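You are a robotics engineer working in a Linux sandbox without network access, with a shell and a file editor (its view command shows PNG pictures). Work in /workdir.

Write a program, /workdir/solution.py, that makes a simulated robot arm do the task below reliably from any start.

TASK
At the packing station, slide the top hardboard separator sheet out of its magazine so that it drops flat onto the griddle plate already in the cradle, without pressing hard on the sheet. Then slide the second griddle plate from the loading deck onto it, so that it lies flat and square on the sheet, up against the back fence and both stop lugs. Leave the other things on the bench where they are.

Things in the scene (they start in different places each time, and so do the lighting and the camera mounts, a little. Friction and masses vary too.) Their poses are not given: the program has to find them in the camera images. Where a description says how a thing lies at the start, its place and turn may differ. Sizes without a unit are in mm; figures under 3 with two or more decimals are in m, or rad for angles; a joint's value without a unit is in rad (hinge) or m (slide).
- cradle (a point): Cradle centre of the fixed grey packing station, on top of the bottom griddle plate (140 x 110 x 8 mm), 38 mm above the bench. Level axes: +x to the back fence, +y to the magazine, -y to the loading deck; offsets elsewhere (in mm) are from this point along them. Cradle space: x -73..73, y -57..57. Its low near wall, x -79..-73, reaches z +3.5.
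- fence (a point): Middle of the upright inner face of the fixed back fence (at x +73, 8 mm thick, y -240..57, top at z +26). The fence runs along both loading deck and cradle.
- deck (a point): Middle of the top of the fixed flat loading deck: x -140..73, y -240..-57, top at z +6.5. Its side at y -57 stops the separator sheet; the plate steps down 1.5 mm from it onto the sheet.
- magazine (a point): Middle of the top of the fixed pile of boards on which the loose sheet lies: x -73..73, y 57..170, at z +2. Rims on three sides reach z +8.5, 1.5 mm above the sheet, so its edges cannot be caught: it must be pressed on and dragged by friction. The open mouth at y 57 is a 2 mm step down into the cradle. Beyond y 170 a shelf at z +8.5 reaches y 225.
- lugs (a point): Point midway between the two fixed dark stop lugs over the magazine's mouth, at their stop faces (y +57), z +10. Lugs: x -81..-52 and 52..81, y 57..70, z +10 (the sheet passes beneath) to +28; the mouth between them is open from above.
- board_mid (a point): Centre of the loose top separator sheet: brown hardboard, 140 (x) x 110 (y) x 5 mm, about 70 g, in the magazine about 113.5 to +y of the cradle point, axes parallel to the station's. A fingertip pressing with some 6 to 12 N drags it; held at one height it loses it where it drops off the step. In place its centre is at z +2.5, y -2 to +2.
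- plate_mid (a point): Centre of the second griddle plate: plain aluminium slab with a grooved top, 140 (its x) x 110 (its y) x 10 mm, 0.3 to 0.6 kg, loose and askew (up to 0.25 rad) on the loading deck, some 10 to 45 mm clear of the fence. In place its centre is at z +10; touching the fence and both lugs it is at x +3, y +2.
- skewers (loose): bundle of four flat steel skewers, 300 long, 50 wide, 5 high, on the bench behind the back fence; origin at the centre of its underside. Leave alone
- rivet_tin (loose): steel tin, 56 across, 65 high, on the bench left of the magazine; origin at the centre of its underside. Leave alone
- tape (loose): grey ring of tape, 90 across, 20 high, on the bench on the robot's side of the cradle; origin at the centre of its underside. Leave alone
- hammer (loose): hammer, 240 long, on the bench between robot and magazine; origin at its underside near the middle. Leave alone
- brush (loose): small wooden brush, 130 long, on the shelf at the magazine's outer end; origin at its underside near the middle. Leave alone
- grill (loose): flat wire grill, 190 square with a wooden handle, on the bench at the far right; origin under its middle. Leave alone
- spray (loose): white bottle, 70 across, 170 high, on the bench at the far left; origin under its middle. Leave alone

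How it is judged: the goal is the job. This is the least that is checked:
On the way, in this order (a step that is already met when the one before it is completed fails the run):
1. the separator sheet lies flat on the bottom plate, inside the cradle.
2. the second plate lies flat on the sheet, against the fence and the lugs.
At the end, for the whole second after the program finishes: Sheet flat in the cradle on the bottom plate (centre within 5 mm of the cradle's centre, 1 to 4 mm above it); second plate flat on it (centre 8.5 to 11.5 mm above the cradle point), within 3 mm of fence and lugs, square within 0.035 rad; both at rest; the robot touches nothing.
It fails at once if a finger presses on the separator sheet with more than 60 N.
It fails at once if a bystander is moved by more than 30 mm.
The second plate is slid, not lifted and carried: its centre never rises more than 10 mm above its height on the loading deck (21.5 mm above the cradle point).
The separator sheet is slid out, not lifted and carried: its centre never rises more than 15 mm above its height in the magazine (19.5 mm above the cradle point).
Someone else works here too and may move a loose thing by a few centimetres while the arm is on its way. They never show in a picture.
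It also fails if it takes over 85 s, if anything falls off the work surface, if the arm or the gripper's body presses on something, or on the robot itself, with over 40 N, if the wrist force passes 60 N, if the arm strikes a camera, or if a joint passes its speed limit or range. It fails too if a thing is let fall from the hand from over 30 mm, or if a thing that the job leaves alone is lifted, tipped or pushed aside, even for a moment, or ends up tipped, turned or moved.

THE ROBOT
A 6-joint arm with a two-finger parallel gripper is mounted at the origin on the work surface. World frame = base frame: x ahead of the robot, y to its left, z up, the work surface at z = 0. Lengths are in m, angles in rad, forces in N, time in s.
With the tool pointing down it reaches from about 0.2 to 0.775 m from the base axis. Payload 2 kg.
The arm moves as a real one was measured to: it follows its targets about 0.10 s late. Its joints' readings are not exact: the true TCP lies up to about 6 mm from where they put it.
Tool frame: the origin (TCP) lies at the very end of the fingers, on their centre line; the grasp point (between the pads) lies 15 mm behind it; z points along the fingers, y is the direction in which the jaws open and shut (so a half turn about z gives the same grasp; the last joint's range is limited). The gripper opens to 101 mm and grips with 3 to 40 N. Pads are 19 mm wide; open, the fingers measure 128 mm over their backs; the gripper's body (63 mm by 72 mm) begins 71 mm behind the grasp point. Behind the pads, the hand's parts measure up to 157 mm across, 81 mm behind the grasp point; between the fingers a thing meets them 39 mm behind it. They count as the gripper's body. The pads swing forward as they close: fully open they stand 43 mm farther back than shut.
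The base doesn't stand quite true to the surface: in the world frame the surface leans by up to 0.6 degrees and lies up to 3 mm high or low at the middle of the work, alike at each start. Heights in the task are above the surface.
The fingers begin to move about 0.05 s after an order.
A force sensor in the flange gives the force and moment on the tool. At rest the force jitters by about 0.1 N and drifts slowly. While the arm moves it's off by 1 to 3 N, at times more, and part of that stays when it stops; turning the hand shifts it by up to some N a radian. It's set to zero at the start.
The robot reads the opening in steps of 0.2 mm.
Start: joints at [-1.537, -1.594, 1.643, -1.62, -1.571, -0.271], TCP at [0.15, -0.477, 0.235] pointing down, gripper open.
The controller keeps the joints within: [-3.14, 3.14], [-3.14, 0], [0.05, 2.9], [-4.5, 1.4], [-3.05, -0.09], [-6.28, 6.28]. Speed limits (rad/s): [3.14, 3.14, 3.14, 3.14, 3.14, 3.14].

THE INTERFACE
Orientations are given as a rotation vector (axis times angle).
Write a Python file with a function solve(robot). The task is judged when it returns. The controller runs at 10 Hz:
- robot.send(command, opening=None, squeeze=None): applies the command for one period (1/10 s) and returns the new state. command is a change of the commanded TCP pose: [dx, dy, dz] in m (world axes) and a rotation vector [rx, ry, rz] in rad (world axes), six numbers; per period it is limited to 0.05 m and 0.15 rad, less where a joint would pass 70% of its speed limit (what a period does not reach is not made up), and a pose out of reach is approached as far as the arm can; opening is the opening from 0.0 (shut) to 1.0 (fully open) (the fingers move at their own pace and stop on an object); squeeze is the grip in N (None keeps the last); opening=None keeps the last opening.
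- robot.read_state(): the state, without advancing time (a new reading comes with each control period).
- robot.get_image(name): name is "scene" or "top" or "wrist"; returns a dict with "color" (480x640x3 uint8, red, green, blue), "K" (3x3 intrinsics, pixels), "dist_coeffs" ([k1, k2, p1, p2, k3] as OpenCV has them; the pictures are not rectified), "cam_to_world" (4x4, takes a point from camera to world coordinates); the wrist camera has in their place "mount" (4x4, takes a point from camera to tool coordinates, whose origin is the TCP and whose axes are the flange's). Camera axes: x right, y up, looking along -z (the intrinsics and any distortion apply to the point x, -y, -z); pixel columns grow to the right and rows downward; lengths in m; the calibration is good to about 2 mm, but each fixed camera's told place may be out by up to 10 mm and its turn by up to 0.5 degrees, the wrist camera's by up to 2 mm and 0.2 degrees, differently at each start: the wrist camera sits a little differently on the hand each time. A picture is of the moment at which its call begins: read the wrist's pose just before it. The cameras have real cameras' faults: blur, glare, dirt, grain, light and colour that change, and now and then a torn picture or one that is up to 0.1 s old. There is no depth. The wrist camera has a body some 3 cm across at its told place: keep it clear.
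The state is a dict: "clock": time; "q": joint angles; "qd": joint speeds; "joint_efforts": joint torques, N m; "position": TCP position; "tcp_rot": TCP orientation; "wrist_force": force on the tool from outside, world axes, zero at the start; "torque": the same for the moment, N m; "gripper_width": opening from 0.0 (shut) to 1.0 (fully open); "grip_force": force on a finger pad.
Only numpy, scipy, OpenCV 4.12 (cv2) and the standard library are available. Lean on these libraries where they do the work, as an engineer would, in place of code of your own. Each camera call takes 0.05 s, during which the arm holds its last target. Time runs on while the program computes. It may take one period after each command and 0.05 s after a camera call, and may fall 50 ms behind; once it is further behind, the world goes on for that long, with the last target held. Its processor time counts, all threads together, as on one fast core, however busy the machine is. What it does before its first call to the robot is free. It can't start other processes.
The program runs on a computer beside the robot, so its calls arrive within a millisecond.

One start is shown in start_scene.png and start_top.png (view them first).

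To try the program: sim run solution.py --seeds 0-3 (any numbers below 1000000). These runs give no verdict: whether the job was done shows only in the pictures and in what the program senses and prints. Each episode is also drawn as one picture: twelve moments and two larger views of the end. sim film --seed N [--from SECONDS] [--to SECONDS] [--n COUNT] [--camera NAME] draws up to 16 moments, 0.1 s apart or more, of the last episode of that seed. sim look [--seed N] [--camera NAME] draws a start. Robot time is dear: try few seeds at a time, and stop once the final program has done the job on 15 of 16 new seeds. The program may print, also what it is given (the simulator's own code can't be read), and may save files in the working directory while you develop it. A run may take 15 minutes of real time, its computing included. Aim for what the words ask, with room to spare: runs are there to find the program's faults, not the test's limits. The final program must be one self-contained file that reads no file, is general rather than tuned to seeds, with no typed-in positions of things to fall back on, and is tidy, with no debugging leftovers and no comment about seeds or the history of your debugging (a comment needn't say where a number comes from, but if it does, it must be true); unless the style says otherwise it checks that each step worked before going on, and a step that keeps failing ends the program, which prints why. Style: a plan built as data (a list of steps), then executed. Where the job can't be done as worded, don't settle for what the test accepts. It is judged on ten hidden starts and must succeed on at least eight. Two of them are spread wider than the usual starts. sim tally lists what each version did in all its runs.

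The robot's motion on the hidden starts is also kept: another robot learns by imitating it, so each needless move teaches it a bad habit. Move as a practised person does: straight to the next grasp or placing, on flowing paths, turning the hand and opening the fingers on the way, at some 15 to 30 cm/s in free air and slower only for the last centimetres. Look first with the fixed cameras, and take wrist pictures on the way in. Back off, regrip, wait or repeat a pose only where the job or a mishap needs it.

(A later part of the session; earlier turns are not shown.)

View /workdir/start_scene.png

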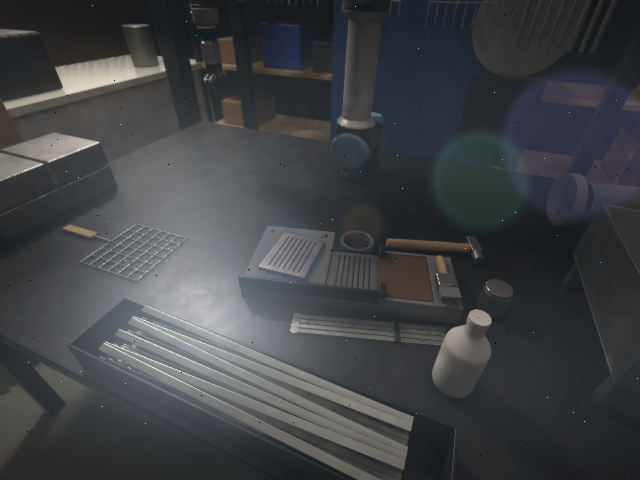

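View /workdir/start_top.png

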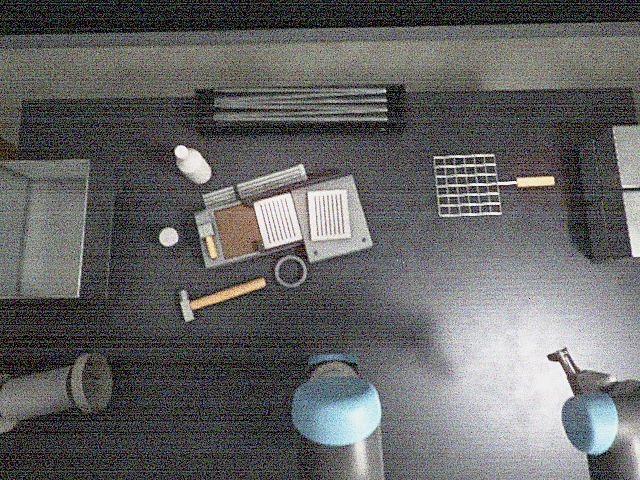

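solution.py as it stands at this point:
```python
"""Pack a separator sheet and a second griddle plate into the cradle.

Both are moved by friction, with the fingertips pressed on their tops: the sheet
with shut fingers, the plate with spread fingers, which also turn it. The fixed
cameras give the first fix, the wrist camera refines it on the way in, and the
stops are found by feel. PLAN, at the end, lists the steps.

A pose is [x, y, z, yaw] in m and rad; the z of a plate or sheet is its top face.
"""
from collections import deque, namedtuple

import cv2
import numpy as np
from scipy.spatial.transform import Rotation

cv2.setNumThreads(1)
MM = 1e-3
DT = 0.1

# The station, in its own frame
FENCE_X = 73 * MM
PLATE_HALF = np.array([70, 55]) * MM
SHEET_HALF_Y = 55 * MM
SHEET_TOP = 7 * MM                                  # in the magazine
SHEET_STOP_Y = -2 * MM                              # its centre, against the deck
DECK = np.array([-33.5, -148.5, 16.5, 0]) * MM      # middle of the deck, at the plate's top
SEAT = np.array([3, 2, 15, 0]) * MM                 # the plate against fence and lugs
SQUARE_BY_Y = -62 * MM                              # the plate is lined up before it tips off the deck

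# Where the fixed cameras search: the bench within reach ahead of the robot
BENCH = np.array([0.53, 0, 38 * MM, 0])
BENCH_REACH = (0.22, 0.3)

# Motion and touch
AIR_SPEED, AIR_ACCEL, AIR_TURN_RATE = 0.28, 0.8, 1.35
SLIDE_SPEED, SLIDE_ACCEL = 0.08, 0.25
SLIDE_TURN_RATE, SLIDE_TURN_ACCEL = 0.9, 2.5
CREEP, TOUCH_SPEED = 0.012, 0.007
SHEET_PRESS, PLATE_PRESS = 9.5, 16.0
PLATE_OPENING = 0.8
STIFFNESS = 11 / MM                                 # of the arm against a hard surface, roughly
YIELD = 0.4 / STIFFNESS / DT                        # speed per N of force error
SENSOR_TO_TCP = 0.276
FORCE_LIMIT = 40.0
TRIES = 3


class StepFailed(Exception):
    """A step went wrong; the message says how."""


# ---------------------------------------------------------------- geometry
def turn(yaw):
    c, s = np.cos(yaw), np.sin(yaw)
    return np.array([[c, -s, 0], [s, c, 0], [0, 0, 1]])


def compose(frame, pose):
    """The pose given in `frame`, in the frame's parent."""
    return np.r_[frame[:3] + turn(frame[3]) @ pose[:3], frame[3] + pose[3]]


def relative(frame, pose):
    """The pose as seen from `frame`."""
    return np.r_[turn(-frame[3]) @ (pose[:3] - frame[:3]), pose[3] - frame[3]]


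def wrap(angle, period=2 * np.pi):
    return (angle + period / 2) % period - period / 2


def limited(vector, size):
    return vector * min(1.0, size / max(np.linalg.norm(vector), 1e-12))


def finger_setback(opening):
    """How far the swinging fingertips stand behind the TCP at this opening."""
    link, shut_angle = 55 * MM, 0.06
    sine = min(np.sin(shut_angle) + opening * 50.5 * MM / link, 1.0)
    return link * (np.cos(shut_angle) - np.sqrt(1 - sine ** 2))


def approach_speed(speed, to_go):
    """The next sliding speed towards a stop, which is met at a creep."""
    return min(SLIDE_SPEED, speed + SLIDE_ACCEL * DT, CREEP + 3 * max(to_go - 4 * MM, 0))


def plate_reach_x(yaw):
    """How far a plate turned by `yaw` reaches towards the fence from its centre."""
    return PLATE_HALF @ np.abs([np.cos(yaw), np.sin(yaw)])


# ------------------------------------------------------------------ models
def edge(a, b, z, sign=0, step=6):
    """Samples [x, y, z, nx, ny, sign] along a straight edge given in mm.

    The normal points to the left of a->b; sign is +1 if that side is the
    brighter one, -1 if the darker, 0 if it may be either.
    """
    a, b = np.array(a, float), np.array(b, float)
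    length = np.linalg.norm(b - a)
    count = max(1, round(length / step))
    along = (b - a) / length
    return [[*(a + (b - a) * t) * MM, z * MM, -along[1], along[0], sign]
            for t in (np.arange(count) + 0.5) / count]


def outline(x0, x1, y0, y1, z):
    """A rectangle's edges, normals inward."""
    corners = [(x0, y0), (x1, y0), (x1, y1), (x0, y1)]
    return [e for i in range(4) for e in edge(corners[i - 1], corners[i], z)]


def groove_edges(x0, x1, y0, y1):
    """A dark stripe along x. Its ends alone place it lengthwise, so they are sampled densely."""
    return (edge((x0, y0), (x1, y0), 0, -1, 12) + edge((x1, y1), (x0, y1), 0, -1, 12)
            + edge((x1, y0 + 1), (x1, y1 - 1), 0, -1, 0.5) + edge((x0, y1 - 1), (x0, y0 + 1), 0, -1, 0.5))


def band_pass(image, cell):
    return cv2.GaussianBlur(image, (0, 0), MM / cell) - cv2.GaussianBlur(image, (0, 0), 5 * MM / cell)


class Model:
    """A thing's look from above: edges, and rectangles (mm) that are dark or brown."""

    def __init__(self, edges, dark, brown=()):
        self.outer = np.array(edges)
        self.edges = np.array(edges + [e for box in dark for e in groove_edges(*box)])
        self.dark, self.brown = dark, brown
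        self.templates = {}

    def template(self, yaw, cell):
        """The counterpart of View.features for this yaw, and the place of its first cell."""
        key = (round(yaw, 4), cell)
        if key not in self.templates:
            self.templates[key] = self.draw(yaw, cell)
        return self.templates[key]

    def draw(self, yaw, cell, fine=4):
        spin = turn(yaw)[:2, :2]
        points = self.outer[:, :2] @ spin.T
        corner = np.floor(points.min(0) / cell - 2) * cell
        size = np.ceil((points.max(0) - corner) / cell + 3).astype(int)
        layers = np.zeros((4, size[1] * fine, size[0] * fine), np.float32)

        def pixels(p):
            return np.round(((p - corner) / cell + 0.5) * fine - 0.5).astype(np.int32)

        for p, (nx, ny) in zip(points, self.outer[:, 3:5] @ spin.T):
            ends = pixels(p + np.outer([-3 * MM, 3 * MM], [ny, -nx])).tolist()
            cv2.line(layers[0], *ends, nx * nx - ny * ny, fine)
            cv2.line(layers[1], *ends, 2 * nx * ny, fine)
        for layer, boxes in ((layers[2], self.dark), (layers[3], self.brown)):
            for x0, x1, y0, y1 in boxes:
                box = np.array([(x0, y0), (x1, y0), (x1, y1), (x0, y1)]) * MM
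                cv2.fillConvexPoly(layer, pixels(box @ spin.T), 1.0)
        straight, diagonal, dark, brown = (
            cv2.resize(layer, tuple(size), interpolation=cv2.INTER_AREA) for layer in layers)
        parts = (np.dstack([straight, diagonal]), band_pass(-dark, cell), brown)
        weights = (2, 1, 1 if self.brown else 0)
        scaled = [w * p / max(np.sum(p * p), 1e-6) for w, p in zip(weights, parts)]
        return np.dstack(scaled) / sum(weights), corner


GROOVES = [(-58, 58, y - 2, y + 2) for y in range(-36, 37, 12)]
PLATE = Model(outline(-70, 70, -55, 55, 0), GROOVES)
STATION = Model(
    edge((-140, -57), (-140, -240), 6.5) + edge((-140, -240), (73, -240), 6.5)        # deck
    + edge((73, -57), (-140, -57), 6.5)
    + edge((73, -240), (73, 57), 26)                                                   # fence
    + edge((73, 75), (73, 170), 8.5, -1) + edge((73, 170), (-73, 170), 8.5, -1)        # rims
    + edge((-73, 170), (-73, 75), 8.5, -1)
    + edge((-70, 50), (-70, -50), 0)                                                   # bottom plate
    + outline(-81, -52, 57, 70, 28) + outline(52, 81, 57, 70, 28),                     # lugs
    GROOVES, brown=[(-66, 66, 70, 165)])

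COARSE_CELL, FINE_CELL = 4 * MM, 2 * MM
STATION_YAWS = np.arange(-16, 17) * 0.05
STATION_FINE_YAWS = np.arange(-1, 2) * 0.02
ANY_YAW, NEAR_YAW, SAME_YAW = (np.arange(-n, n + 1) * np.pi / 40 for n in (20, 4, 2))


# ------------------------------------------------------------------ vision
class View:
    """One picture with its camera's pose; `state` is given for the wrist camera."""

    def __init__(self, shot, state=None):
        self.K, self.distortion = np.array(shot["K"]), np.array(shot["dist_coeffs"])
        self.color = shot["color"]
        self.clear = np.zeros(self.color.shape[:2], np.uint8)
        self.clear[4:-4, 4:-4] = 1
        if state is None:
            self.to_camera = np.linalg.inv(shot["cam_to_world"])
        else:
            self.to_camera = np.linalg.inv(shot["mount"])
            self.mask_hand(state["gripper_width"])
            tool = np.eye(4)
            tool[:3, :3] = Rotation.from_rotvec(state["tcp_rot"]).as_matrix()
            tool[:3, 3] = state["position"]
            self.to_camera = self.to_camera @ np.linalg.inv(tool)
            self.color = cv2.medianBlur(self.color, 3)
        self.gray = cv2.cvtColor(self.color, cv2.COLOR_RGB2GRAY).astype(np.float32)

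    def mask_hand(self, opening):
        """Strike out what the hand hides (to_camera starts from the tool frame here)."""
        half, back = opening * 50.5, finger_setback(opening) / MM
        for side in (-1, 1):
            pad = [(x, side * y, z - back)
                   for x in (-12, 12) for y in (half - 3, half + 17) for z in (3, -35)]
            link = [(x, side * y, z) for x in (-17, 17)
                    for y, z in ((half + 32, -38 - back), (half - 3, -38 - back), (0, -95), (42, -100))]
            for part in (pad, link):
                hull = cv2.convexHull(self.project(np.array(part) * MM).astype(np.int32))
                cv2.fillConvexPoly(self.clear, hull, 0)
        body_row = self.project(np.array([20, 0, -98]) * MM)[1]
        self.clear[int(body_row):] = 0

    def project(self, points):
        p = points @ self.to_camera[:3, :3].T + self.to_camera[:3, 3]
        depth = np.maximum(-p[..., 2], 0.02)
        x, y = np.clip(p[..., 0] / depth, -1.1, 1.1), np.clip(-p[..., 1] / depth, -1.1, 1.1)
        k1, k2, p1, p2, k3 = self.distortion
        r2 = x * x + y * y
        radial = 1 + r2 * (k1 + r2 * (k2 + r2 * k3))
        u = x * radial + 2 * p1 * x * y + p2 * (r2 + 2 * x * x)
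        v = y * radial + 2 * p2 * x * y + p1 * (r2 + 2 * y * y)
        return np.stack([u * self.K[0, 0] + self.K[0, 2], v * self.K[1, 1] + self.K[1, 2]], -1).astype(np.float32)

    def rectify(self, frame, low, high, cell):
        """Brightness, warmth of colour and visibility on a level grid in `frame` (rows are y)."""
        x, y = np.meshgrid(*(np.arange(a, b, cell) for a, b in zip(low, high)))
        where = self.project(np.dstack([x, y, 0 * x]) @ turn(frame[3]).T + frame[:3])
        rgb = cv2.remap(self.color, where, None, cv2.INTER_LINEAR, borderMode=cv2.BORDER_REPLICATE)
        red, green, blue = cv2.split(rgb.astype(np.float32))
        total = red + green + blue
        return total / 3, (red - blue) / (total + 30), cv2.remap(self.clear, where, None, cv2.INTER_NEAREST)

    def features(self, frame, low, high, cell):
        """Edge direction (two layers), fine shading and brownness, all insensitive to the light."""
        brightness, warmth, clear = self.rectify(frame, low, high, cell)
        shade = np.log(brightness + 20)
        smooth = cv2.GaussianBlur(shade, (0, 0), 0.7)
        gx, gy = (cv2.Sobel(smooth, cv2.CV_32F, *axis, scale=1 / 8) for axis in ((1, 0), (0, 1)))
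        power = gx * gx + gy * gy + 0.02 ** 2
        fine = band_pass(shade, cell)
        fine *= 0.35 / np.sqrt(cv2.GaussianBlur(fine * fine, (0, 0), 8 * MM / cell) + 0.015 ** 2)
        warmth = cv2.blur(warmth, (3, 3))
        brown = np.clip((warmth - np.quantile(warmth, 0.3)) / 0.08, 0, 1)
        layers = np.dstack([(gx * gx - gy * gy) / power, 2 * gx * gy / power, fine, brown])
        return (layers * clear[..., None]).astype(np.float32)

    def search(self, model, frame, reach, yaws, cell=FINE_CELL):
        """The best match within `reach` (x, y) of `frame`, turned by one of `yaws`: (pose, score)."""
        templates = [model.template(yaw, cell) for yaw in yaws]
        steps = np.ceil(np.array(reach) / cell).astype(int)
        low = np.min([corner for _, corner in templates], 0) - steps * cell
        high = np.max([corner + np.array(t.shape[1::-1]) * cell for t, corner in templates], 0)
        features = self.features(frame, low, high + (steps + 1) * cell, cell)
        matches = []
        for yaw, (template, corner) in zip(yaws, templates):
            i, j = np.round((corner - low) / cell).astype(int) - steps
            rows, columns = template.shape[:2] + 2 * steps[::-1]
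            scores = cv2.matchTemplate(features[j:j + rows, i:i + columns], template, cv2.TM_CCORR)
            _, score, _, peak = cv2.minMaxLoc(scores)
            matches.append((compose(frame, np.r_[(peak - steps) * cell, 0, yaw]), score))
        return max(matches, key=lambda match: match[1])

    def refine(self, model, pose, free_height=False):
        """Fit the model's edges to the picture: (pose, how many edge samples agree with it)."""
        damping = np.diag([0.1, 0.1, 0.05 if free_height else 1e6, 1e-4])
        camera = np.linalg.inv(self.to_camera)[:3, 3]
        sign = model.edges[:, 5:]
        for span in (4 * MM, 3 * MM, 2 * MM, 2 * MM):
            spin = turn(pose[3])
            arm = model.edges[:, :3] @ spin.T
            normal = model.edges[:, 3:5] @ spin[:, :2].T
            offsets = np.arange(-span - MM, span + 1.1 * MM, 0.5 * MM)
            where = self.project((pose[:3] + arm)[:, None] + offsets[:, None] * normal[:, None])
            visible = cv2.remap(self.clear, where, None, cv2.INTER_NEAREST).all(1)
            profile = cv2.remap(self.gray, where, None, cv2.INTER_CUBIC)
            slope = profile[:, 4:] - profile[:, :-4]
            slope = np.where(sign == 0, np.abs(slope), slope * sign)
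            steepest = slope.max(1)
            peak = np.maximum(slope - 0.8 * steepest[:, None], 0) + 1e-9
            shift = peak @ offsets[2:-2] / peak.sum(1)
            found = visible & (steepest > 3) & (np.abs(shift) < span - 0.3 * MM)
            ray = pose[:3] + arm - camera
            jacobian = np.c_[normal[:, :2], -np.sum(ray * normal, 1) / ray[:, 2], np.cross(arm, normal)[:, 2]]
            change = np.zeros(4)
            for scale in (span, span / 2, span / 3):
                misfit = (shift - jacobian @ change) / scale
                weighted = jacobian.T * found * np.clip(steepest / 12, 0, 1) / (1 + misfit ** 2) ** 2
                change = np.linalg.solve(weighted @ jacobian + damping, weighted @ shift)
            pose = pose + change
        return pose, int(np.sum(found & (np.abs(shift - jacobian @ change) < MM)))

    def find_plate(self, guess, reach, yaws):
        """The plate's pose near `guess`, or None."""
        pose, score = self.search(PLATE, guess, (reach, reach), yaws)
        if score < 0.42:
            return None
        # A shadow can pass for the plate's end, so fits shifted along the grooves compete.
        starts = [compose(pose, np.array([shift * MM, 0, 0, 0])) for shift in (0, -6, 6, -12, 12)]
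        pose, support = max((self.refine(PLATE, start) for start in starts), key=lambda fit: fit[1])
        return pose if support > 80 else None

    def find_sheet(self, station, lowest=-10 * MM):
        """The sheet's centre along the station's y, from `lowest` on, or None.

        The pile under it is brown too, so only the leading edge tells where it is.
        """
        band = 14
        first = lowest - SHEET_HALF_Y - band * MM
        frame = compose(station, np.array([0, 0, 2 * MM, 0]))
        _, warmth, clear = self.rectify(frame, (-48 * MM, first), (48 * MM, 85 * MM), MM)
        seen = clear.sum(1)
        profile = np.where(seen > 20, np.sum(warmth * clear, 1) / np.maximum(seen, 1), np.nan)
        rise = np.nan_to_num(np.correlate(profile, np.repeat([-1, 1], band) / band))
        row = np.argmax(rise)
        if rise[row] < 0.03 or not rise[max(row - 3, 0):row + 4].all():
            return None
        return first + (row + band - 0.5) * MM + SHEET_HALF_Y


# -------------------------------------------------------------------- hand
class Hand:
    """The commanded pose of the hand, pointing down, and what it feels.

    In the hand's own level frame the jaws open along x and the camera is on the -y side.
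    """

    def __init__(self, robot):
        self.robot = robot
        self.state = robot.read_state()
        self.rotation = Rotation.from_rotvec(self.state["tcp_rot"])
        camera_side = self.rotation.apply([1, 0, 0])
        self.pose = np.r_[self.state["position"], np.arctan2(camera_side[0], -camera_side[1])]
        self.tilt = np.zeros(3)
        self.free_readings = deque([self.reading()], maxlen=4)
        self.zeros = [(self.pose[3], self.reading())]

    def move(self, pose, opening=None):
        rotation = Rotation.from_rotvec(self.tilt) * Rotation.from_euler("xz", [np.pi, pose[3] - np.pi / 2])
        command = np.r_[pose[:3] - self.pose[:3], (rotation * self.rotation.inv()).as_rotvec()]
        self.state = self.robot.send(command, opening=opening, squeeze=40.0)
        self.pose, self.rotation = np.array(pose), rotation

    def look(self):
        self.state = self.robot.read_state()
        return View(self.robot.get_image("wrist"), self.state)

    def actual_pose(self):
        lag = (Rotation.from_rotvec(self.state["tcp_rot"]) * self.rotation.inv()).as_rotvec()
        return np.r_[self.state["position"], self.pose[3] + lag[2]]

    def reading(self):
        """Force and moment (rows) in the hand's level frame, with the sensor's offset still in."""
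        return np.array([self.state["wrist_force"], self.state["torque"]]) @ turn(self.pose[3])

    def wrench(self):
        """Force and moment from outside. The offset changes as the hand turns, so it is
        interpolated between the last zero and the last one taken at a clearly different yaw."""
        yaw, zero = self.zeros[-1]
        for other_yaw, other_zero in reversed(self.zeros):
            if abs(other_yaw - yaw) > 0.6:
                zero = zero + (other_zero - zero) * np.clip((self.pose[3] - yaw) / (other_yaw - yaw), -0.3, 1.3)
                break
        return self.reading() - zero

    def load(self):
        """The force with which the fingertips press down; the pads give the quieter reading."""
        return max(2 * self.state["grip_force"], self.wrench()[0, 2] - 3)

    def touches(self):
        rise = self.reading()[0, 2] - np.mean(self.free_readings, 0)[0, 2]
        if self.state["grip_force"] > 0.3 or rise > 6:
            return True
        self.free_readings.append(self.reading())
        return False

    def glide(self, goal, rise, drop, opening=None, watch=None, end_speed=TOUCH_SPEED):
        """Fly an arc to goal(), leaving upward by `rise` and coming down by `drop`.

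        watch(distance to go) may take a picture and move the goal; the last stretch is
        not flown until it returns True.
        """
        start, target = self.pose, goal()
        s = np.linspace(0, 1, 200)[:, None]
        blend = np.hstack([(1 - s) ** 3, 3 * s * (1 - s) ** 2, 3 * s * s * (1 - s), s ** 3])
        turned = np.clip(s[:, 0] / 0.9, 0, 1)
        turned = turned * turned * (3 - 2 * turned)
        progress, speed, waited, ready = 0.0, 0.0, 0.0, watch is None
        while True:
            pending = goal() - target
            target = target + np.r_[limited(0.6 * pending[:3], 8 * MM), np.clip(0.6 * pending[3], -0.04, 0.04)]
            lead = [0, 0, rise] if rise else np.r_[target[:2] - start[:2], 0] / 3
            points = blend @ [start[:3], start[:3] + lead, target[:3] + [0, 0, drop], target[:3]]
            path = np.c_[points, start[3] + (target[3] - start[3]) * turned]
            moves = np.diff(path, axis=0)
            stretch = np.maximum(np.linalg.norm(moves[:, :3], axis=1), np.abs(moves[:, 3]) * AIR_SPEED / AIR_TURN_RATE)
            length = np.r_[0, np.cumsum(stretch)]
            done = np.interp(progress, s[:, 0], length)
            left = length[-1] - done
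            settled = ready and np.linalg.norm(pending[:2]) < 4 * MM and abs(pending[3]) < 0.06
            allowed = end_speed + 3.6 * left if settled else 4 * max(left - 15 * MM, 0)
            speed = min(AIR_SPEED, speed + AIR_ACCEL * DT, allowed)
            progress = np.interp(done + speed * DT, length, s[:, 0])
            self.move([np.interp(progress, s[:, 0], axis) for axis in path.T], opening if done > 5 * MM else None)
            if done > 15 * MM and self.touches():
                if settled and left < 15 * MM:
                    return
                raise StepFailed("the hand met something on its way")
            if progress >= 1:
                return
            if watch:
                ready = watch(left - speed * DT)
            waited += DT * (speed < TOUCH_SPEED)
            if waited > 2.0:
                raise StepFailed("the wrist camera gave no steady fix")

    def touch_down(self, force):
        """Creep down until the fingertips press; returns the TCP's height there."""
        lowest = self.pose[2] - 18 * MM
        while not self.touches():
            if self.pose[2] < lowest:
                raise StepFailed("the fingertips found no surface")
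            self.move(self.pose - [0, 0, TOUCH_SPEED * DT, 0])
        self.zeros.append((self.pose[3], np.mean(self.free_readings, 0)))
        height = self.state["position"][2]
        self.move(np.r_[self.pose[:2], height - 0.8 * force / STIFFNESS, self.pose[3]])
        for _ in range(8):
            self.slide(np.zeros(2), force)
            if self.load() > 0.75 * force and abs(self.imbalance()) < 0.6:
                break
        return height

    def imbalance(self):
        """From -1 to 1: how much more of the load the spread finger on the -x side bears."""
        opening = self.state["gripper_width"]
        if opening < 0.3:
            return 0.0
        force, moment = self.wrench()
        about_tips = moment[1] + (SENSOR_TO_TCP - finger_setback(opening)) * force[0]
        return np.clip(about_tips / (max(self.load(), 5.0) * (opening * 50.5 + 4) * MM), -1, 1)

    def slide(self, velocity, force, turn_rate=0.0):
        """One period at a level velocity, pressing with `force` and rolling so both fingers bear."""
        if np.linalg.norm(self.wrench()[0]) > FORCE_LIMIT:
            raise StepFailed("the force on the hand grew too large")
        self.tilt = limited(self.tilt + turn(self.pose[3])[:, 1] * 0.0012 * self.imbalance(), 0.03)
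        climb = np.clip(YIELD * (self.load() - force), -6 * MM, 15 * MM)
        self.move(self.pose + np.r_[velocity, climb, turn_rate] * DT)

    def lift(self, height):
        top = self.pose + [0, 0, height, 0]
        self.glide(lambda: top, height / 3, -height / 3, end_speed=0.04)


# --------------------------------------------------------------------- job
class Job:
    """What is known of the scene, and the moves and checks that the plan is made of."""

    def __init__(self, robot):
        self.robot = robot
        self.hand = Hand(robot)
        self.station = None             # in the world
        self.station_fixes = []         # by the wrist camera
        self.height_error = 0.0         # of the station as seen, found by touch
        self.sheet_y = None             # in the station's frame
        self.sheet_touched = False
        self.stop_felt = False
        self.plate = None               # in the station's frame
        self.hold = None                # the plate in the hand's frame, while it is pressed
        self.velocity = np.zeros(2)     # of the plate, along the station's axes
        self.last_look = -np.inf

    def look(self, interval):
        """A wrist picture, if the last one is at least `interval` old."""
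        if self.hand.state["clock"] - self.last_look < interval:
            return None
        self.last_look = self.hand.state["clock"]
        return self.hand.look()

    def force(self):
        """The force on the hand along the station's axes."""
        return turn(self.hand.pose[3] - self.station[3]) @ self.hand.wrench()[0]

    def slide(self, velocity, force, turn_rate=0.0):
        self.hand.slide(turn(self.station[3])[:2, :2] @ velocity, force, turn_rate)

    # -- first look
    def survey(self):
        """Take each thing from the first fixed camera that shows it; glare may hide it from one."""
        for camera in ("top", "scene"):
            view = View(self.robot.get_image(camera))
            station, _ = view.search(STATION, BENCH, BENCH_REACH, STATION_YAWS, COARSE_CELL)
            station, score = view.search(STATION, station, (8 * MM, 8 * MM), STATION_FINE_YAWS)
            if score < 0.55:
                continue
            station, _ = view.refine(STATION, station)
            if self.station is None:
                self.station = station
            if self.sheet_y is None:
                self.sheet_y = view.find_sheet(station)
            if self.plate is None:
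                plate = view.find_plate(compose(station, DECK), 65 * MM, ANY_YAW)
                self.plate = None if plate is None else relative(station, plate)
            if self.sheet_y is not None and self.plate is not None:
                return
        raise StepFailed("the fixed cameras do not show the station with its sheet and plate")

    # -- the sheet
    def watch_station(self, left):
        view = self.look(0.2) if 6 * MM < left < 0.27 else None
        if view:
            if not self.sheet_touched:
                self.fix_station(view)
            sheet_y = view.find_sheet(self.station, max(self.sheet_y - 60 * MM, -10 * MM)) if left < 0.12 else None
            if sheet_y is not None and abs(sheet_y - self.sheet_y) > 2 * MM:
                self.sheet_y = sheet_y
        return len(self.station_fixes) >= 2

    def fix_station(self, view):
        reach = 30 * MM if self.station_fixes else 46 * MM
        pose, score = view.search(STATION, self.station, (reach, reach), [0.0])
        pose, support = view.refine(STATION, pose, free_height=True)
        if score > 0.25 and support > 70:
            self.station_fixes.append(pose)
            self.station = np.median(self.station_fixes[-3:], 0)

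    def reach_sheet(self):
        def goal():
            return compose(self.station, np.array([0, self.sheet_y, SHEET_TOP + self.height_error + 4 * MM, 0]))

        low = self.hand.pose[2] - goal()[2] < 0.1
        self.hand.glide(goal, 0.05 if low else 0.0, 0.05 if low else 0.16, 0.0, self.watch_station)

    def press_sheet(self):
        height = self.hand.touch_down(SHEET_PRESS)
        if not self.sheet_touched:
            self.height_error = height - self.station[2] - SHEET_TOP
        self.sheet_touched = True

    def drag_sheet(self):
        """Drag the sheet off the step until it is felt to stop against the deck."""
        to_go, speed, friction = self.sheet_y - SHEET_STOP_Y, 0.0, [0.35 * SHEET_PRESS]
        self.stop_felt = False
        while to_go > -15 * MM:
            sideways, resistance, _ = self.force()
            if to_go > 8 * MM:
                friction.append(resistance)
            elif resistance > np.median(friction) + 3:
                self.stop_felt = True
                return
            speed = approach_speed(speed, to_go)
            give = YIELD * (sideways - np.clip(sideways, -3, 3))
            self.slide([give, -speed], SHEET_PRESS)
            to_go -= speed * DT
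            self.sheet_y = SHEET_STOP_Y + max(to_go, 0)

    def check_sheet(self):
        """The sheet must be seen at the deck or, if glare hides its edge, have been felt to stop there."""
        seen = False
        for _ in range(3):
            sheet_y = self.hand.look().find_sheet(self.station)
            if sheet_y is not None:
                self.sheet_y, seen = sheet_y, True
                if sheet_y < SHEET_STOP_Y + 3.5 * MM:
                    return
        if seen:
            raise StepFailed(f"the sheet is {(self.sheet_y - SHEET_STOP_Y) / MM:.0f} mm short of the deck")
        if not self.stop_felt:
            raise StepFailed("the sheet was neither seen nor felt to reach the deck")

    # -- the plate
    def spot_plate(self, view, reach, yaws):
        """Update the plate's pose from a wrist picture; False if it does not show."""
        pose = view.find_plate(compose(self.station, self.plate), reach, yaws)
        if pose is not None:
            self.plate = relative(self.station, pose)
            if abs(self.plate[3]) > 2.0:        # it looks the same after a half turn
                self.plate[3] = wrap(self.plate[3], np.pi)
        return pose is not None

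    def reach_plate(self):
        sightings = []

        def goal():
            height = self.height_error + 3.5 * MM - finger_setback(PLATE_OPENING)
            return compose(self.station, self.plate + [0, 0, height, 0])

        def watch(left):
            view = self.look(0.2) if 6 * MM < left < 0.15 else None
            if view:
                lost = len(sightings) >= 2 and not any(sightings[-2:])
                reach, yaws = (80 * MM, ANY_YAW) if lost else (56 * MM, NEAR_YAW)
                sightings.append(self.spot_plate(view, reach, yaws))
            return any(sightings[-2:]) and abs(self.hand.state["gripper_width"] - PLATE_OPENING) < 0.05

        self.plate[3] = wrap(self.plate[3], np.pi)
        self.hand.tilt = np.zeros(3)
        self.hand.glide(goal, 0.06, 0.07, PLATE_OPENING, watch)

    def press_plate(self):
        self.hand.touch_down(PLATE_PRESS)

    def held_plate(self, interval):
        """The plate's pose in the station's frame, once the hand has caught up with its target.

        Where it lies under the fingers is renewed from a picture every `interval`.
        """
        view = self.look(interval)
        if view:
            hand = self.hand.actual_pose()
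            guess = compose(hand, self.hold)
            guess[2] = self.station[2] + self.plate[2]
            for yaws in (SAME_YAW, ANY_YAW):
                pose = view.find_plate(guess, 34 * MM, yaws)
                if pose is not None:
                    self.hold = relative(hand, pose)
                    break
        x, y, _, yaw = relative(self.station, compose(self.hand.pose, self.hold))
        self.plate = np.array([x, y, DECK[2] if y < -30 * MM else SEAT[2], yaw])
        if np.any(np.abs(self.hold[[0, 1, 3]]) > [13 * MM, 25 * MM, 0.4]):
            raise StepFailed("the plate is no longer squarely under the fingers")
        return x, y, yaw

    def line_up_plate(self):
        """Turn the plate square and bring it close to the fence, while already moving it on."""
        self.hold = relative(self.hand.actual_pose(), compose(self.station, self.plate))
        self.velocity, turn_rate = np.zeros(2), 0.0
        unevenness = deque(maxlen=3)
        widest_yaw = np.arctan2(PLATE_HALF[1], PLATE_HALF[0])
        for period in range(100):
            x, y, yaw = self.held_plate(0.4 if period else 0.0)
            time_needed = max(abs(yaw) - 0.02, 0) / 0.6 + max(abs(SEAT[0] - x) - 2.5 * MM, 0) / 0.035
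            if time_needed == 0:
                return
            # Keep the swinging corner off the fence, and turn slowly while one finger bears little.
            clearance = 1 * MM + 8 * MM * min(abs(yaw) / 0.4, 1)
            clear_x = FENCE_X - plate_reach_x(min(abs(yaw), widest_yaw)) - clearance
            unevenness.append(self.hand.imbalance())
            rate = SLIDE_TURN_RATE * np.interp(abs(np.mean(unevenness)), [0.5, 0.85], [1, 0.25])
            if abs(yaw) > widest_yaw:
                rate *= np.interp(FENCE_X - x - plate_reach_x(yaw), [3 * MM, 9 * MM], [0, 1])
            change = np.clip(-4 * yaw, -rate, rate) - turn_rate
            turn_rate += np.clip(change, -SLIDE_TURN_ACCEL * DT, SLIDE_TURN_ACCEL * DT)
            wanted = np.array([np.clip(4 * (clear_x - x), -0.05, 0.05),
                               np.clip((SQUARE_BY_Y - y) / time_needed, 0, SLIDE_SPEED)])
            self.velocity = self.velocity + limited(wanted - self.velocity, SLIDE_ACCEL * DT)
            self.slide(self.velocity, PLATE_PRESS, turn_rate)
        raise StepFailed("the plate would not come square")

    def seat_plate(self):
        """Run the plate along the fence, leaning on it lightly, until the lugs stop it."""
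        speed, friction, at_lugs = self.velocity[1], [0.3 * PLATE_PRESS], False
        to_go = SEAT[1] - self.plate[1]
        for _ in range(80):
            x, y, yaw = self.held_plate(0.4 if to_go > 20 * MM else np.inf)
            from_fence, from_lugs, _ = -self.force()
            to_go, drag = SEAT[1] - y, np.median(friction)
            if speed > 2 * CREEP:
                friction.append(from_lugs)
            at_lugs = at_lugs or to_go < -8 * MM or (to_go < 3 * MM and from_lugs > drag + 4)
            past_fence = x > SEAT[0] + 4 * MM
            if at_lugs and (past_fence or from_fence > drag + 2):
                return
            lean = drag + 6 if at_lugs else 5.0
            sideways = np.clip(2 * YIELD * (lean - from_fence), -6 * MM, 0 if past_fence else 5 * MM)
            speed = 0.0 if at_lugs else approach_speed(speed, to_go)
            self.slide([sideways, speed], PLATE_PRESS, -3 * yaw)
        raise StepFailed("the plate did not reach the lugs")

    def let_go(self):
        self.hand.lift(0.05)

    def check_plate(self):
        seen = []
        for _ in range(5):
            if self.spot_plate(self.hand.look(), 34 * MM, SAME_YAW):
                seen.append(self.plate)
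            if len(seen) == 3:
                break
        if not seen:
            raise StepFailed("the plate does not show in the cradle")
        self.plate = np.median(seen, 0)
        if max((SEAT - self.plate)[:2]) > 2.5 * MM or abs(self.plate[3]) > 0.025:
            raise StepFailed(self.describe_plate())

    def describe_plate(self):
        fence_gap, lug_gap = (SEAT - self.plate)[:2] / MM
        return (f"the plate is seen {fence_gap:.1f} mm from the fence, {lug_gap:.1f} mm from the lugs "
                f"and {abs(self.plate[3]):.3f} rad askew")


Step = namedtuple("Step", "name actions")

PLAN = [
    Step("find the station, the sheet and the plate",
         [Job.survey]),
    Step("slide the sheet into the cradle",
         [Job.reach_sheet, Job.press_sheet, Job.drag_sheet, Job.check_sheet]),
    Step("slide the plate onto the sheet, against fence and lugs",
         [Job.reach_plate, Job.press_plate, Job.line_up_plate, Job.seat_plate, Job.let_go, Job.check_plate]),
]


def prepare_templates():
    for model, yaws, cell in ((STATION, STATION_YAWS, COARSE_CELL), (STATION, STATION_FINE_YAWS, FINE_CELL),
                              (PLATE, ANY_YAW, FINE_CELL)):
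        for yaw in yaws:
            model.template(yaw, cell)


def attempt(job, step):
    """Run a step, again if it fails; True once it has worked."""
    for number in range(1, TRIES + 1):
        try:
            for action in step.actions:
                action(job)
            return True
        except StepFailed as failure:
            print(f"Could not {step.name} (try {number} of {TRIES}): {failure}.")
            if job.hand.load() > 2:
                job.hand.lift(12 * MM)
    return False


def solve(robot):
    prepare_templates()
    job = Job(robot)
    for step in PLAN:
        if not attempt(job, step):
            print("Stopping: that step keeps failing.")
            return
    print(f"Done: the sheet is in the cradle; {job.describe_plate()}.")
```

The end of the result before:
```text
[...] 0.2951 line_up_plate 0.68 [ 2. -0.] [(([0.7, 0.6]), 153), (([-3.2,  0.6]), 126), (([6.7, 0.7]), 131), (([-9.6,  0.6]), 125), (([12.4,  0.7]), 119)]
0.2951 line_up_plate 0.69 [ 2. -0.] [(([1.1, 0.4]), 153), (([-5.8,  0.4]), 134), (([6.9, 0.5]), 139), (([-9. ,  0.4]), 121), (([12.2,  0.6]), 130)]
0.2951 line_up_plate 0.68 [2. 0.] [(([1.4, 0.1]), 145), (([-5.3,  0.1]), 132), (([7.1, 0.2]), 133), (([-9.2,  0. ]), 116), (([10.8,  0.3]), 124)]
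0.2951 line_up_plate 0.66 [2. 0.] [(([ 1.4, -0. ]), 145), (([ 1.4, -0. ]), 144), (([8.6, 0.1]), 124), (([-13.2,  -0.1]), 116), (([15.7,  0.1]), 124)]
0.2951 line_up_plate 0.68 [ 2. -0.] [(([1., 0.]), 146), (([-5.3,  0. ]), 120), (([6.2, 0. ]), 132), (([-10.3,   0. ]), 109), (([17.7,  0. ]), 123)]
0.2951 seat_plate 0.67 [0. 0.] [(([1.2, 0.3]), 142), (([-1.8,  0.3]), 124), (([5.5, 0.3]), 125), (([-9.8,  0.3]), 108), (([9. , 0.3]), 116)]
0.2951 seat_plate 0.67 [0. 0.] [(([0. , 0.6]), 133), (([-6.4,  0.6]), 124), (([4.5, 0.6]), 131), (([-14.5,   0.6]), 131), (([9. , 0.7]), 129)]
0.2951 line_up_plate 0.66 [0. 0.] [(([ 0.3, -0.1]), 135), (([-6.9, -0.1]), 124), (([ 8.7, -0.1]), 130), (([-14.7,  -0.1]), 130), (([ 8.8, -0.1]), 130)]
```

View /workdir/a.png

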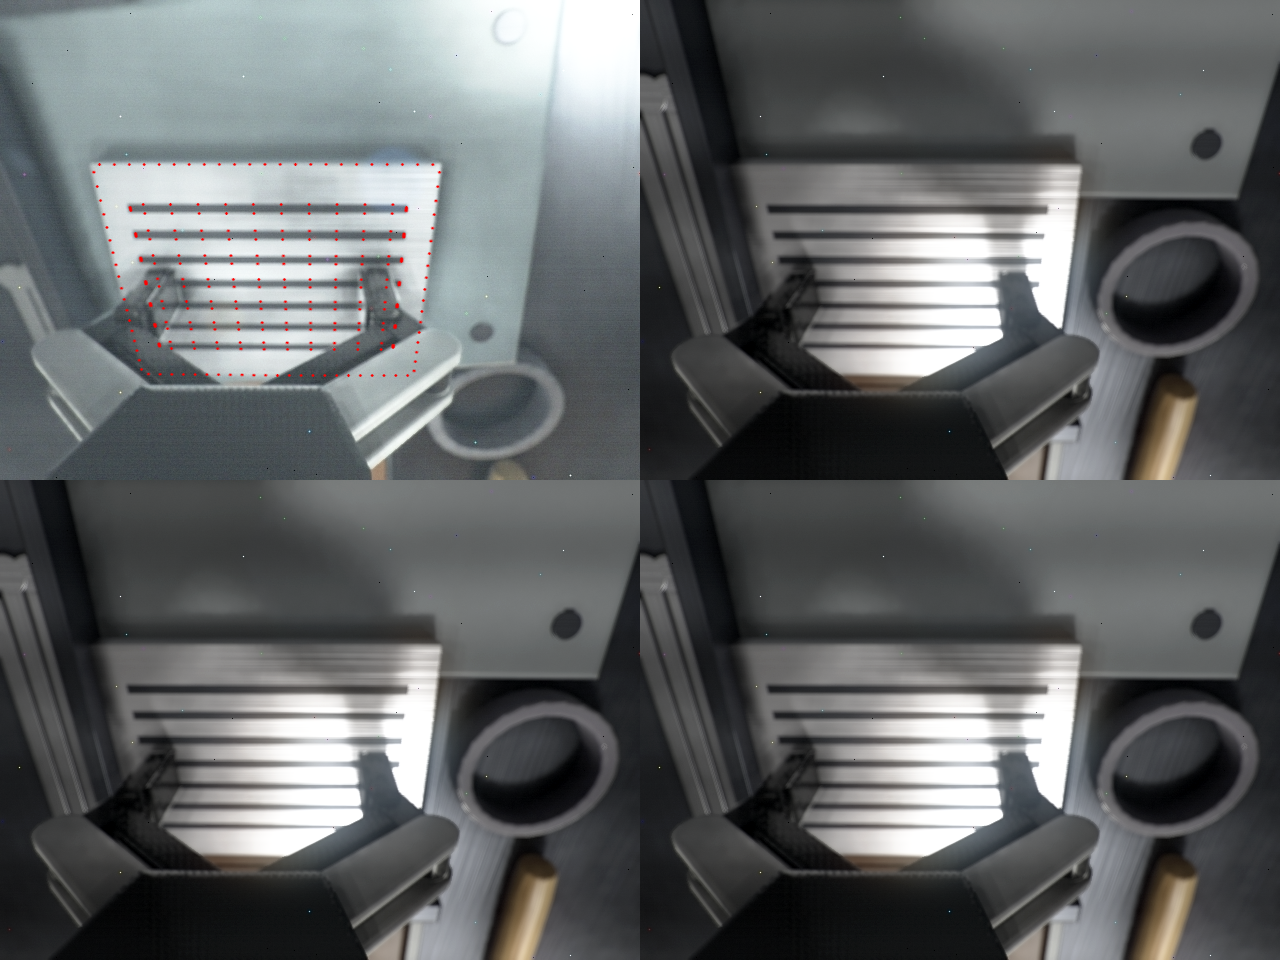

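```bash
cd /workdir; cp old_sol.py solution.py; python3 - <<'E'
s=open('solution.py').read()
def rep(a,b):
    global s
    assert s.count(a)==1,a
    s=s.replace(a,b)
rep('''GROOVES = [(-58, 58, y - 2, y + 2) for y in range(-36, 37, 12)]''','''GROOVE_END, GROOVE_YS = 58, np.arange(-36, 37, 12)
GROOVES = [(-GROOVE_END, GROOVE_END, y - 2, y + 2) for y in GROOVE_YS]''')
rep('''    def find_plate(self, guess, reach, yaws):''','''    def groove_shift(self, pose, reach=16, band=6):
        """How far along the plate's x the grooves' ends lie from where `pose` puts them.

        A shadow's edge can pass for the end of the plate, but not for the end of its grooves.
        """
        half = GROOVE_END + reach + band
        x, y = np.meshgrid(np.arange(-half, half) + 0.5, np.add.outer([0, -6, 6], GROOVE_YS))
        where = self.project(np.dstack([x, y, 0 * x]) * MM @ turn(pose[3]).T + pose[:3])
        groove, *lands = np.split(np.log(cv2.remap(self.gray, where, None, cv2.INTER_LINEAR) + 20), 3)
        clear = np.all(np.split(cv2.remap(self.clear, where, None, cv2.INTER_NEAREST), 3), 0)
        depth = np.where(clear, np.clip(np.min(lands, 0) - groove, 0, 0.3), np.nan)
        step = np.repeat([-1, 1], band)
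        onset = np.nansum([np.correlate(row, step) for row in depth], 0)
        return (np.argmax(onset[:2 * reach + 1] - onset[-2 * reach - 1:]) - reach) * MM

    def find_plate(self, guess, reach, yaws):''')
rep('''        pose, support = self.refine(PLATE, pose)
        return pose if''','''        pose, support = self.refine(PLATE, pose)
        shift = self.groove_shift(pose)
        if abs(shift) > 2.5 * MM:
            pose, support = self.refine(PLATE, compose(pose, np.array([shift, 0, 0, 0])))
        return pose if''')
open('solution.py','w').write(s)
E
cat > t6.py <<'E'
import pickle,glob,time,collections
import old_sol as O
from solution import *
np.set_printoptions(precision=1,suppress=True,linewidth=200)
prepare_templates();O.prepare_templates();T=[];H=collections.Counter();bad=0;n=0
def test(f,tag,v,vo,g,st,reach,yaws):
    global bad,n
    t=time.process_time();a=v.find_plate(g,reach,yaws);T.append(time.process_time()-t);b=vo.find_plate(g,reach,yaws)
    if (a is None)!=(b is None) or (a is not None and np.abs(a-b)[:2].max()>.0005): print('  diff',f,tag,a is not None and relative(st,a)*1e3,b is not None and relative(st,b)*1e3)
    if a is not None:
        H[round(v.groove_shift(a)*1e3)]+=1
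        for x in(-.012,-.008,.008,.012):
            n+=1;e=v.groove_shift(compose(a,np.array([x,0,0,0])))+x
            if abs(e)>.0025: bad+=1;print('   miss',f,tag,x,e)
for f in sorted(glob.glob('d/r_*')):
    d=pickle.load(open(f,'rb'))
    for sh in d['shots']:
        if sh['n']!='wrist':
            v=View(sh['im']);st=v.search(STATION,BENCH,BENCH_REACH,STATION_YAWS,COARSE_CELL)[0];st=v.refine(STATION,v.search(STATION,st,(.008,.008),STATION_FINE_YAWS)[0])[0]
            test(f,sh['n'],v,O.View(sh['im']),compose(st,DECK),st,.065,ANY_YAW)
        elif 'plate' in sh['tag']: test(f,sh['tag'],View(sh['im'],sh['s']),O.View(sh['im'],sh['s']),compose(sh['st'],sh['pl']),d['st'],.034,SAME_YAW)
print(sorted(H.items()),'displaced starts missed',bad,'of',n,'time',np.median(T))
E
python3 t6.py
```

```text
  diff d/r_0.3052.pkl reach_plate [  -25.8  -154.     16.5 -1480.3] [  -24.7  -165.1    16.5 -1480.1]
  diff d/r_0.3061.pkl check_plate [ 2.7  1.1 15.   1.3] [-6.2  1.1 15.   0.7]
  diff d/r_0.3061.pkl check_plate [ 2.7  1.1 15.   1.1] [-6.2  1.1 15.   0.5]
  diff d/r_0.3061.pkl check_plate [ 2.7  1.1 15.   1.3] [-6.2  1.1 15.   0.6]
  diff d/r_0.3061.pkl reach_plate [ 2.8  1.1 15.   1.5] [-6.3  1.1 15.   0.9]
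  diff d/r_0.3061.pkl reach_plate [ 2.7  0.9 15.   1.3] [-6.6  0.9 15.   0.6]
  diff d/r_0.3061.pkl check_plate [ 2.7  1.1 15.   1.7] [-6.2  1.1 15.   1. ]
  diff d/r_0.3061.pkl check_plate [ 2.7  1.1 15.   1.1] [-6.2  1.1 15.   0.5]
  diff d/r_0.3061.pkl check_plate [ 2.7  1.1 15.   1.4] [-6.3  1.1 15.   0.6]
  diff d/r_0.3061.pkl reach_plate [ 2.7  1.1 15.   1.6] [-6.3  1.1 15.   1.5]
  diff d/r_0.3061.pkl reach_plate [ 2.7  1.  15.   1.5] [-6.5  0.9 15.   1.1]
  diff d/r_0.3061.pkl check_plate [ 2.7  1.1 15.   1.8] [-6.2  1.1 15.   1.2]
  diff d/r_0.3061.pkl check_plate [ 2.7  1.1 15.   1.3] [-6.2  1.1 15.   0.5]
  diff d/r_0.3061.pkl check_plate [ 2.7  1.1 15.   1.4] [-6.3  1.1 15.   0.4]
[(-1, 18), (0, 159), (1, 31), (2, 8)] displaced starts missed 0 of 864 time 0.041717715000000766
```

```bash
cd /workdir; sim run solution.py --seeds 112,200,202,300-304 | grep -v -e drawn -e printed
```

```text
seed 112: ran (15.15 s, 0.15 s of it while the program computed)
  peaks (forces smoothed over 0.04 s; joint_speed as a share of its limit): {'wrist_N': 24.23, 'joint_speed': 0.24}
    Done: the sheet is in the cradle; the plate is seen 0.3 mm from the fence, 0.8 mm from the lugs and 0.002 rad askew.
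seed 200: ran (14.92 s, 0.23 s of it while the program computed)
  peaks (forces smoothed over 0.04 s; joint_speed as a share of its limit): {'wrist_N': 25.85, 'joint_speed': 0.33}
    Done: the sheet is in the cradle; the plate is seen -0.1 mm from the fence, 1.1 mm from the lugs and 0.001 rad askew.
seed 202: ran (16.47 s, 0.23 s of it while the program computed)
  peaks (forces smoothed over 0.04 s; joint_speed as a share of its limit): {'wrist_N': 24.61, 'joint_speed': 0.33}
    Done: the sheet is in the cradle; the plate is seen -0.4 mm from the fence, 0.7 mm from the lugs and 0.000 rad askew.
seed 300: ran (14.89 s, 0.39 s of it while the program computed)
  peaks (forces smoothed over 0.04 s; joint_speed as a share of its limit): {'wrist_N': 23.68, 'joint_speed': 0.33}
    Done: the sheet is in the cradle; the plate is seen -0.9 mm from the fence, 1.4 mm from the lugs and 0.001 rad askew.
seed 301: ran (16.57 s, 0.23 s of it while the program computed)
  peaks (forces smoothed over 0.04 s; joint_speed as a share of its limit): {'wrist_N': 25.19, 'joint_speed': 0.34}
    Done: the sheet is in the cradle; the plate is seen 0.4 mm from the fence, 1.4 mm from the lugs and 0.005 rad askew.
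seed 302: ran (15.11 s, 0.26 s of it while the program computed)
  peaks (forces smoothed over 0.04 s; joint_speed as a share of its limit): {'wrist_N': 22.31, 'joint_speed': 0.26}
    Done: the sheet is in the cradle; the plate is seen -1.2 mm from the fence, 0.0 mm from the lugs and 0.002 rad askew.
seed 303: ran (17.9 s, 0.3 s of it while the program computed)
  peaks (forces smoothed over 0.04 s; joint_speed as a share of its limit): {'wrist_N': 23.59, 'joint_speed': 0.27}
    Could not slide the plate onto the sheet, against fence and lugs (try 1 of 3): the plate is no longer squarely under the fingers.
    Done: the sheet is in the cradle; the plate is seen 0.2 mm from the fence, -0.2 mm from the lugs and 0.004 rad askew.
seed 304: ran (15.37 s, 0.32 s of it while the program computed)
  peaks (forces smoothed over 0.04 s; joint_speed as a share of its limit): {'wrist_N': 22.83, 'joint_speed': 0.27}
    Done: the sheet is in the cradle; the plate is seen -0.7 mm from the fence, 0.9 mm from the lugs and 0.001 rad askew.
8 run
```

```bash
cd /workdir; sim film --seed 303 --from 7.5 --to 13.5 --n 16 --camera wrist; cp $(ls -t pics/* | head -1) a.png
```

View /workdir/a.png

```text
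picture: /workdir/pics/part_0_303.png
```

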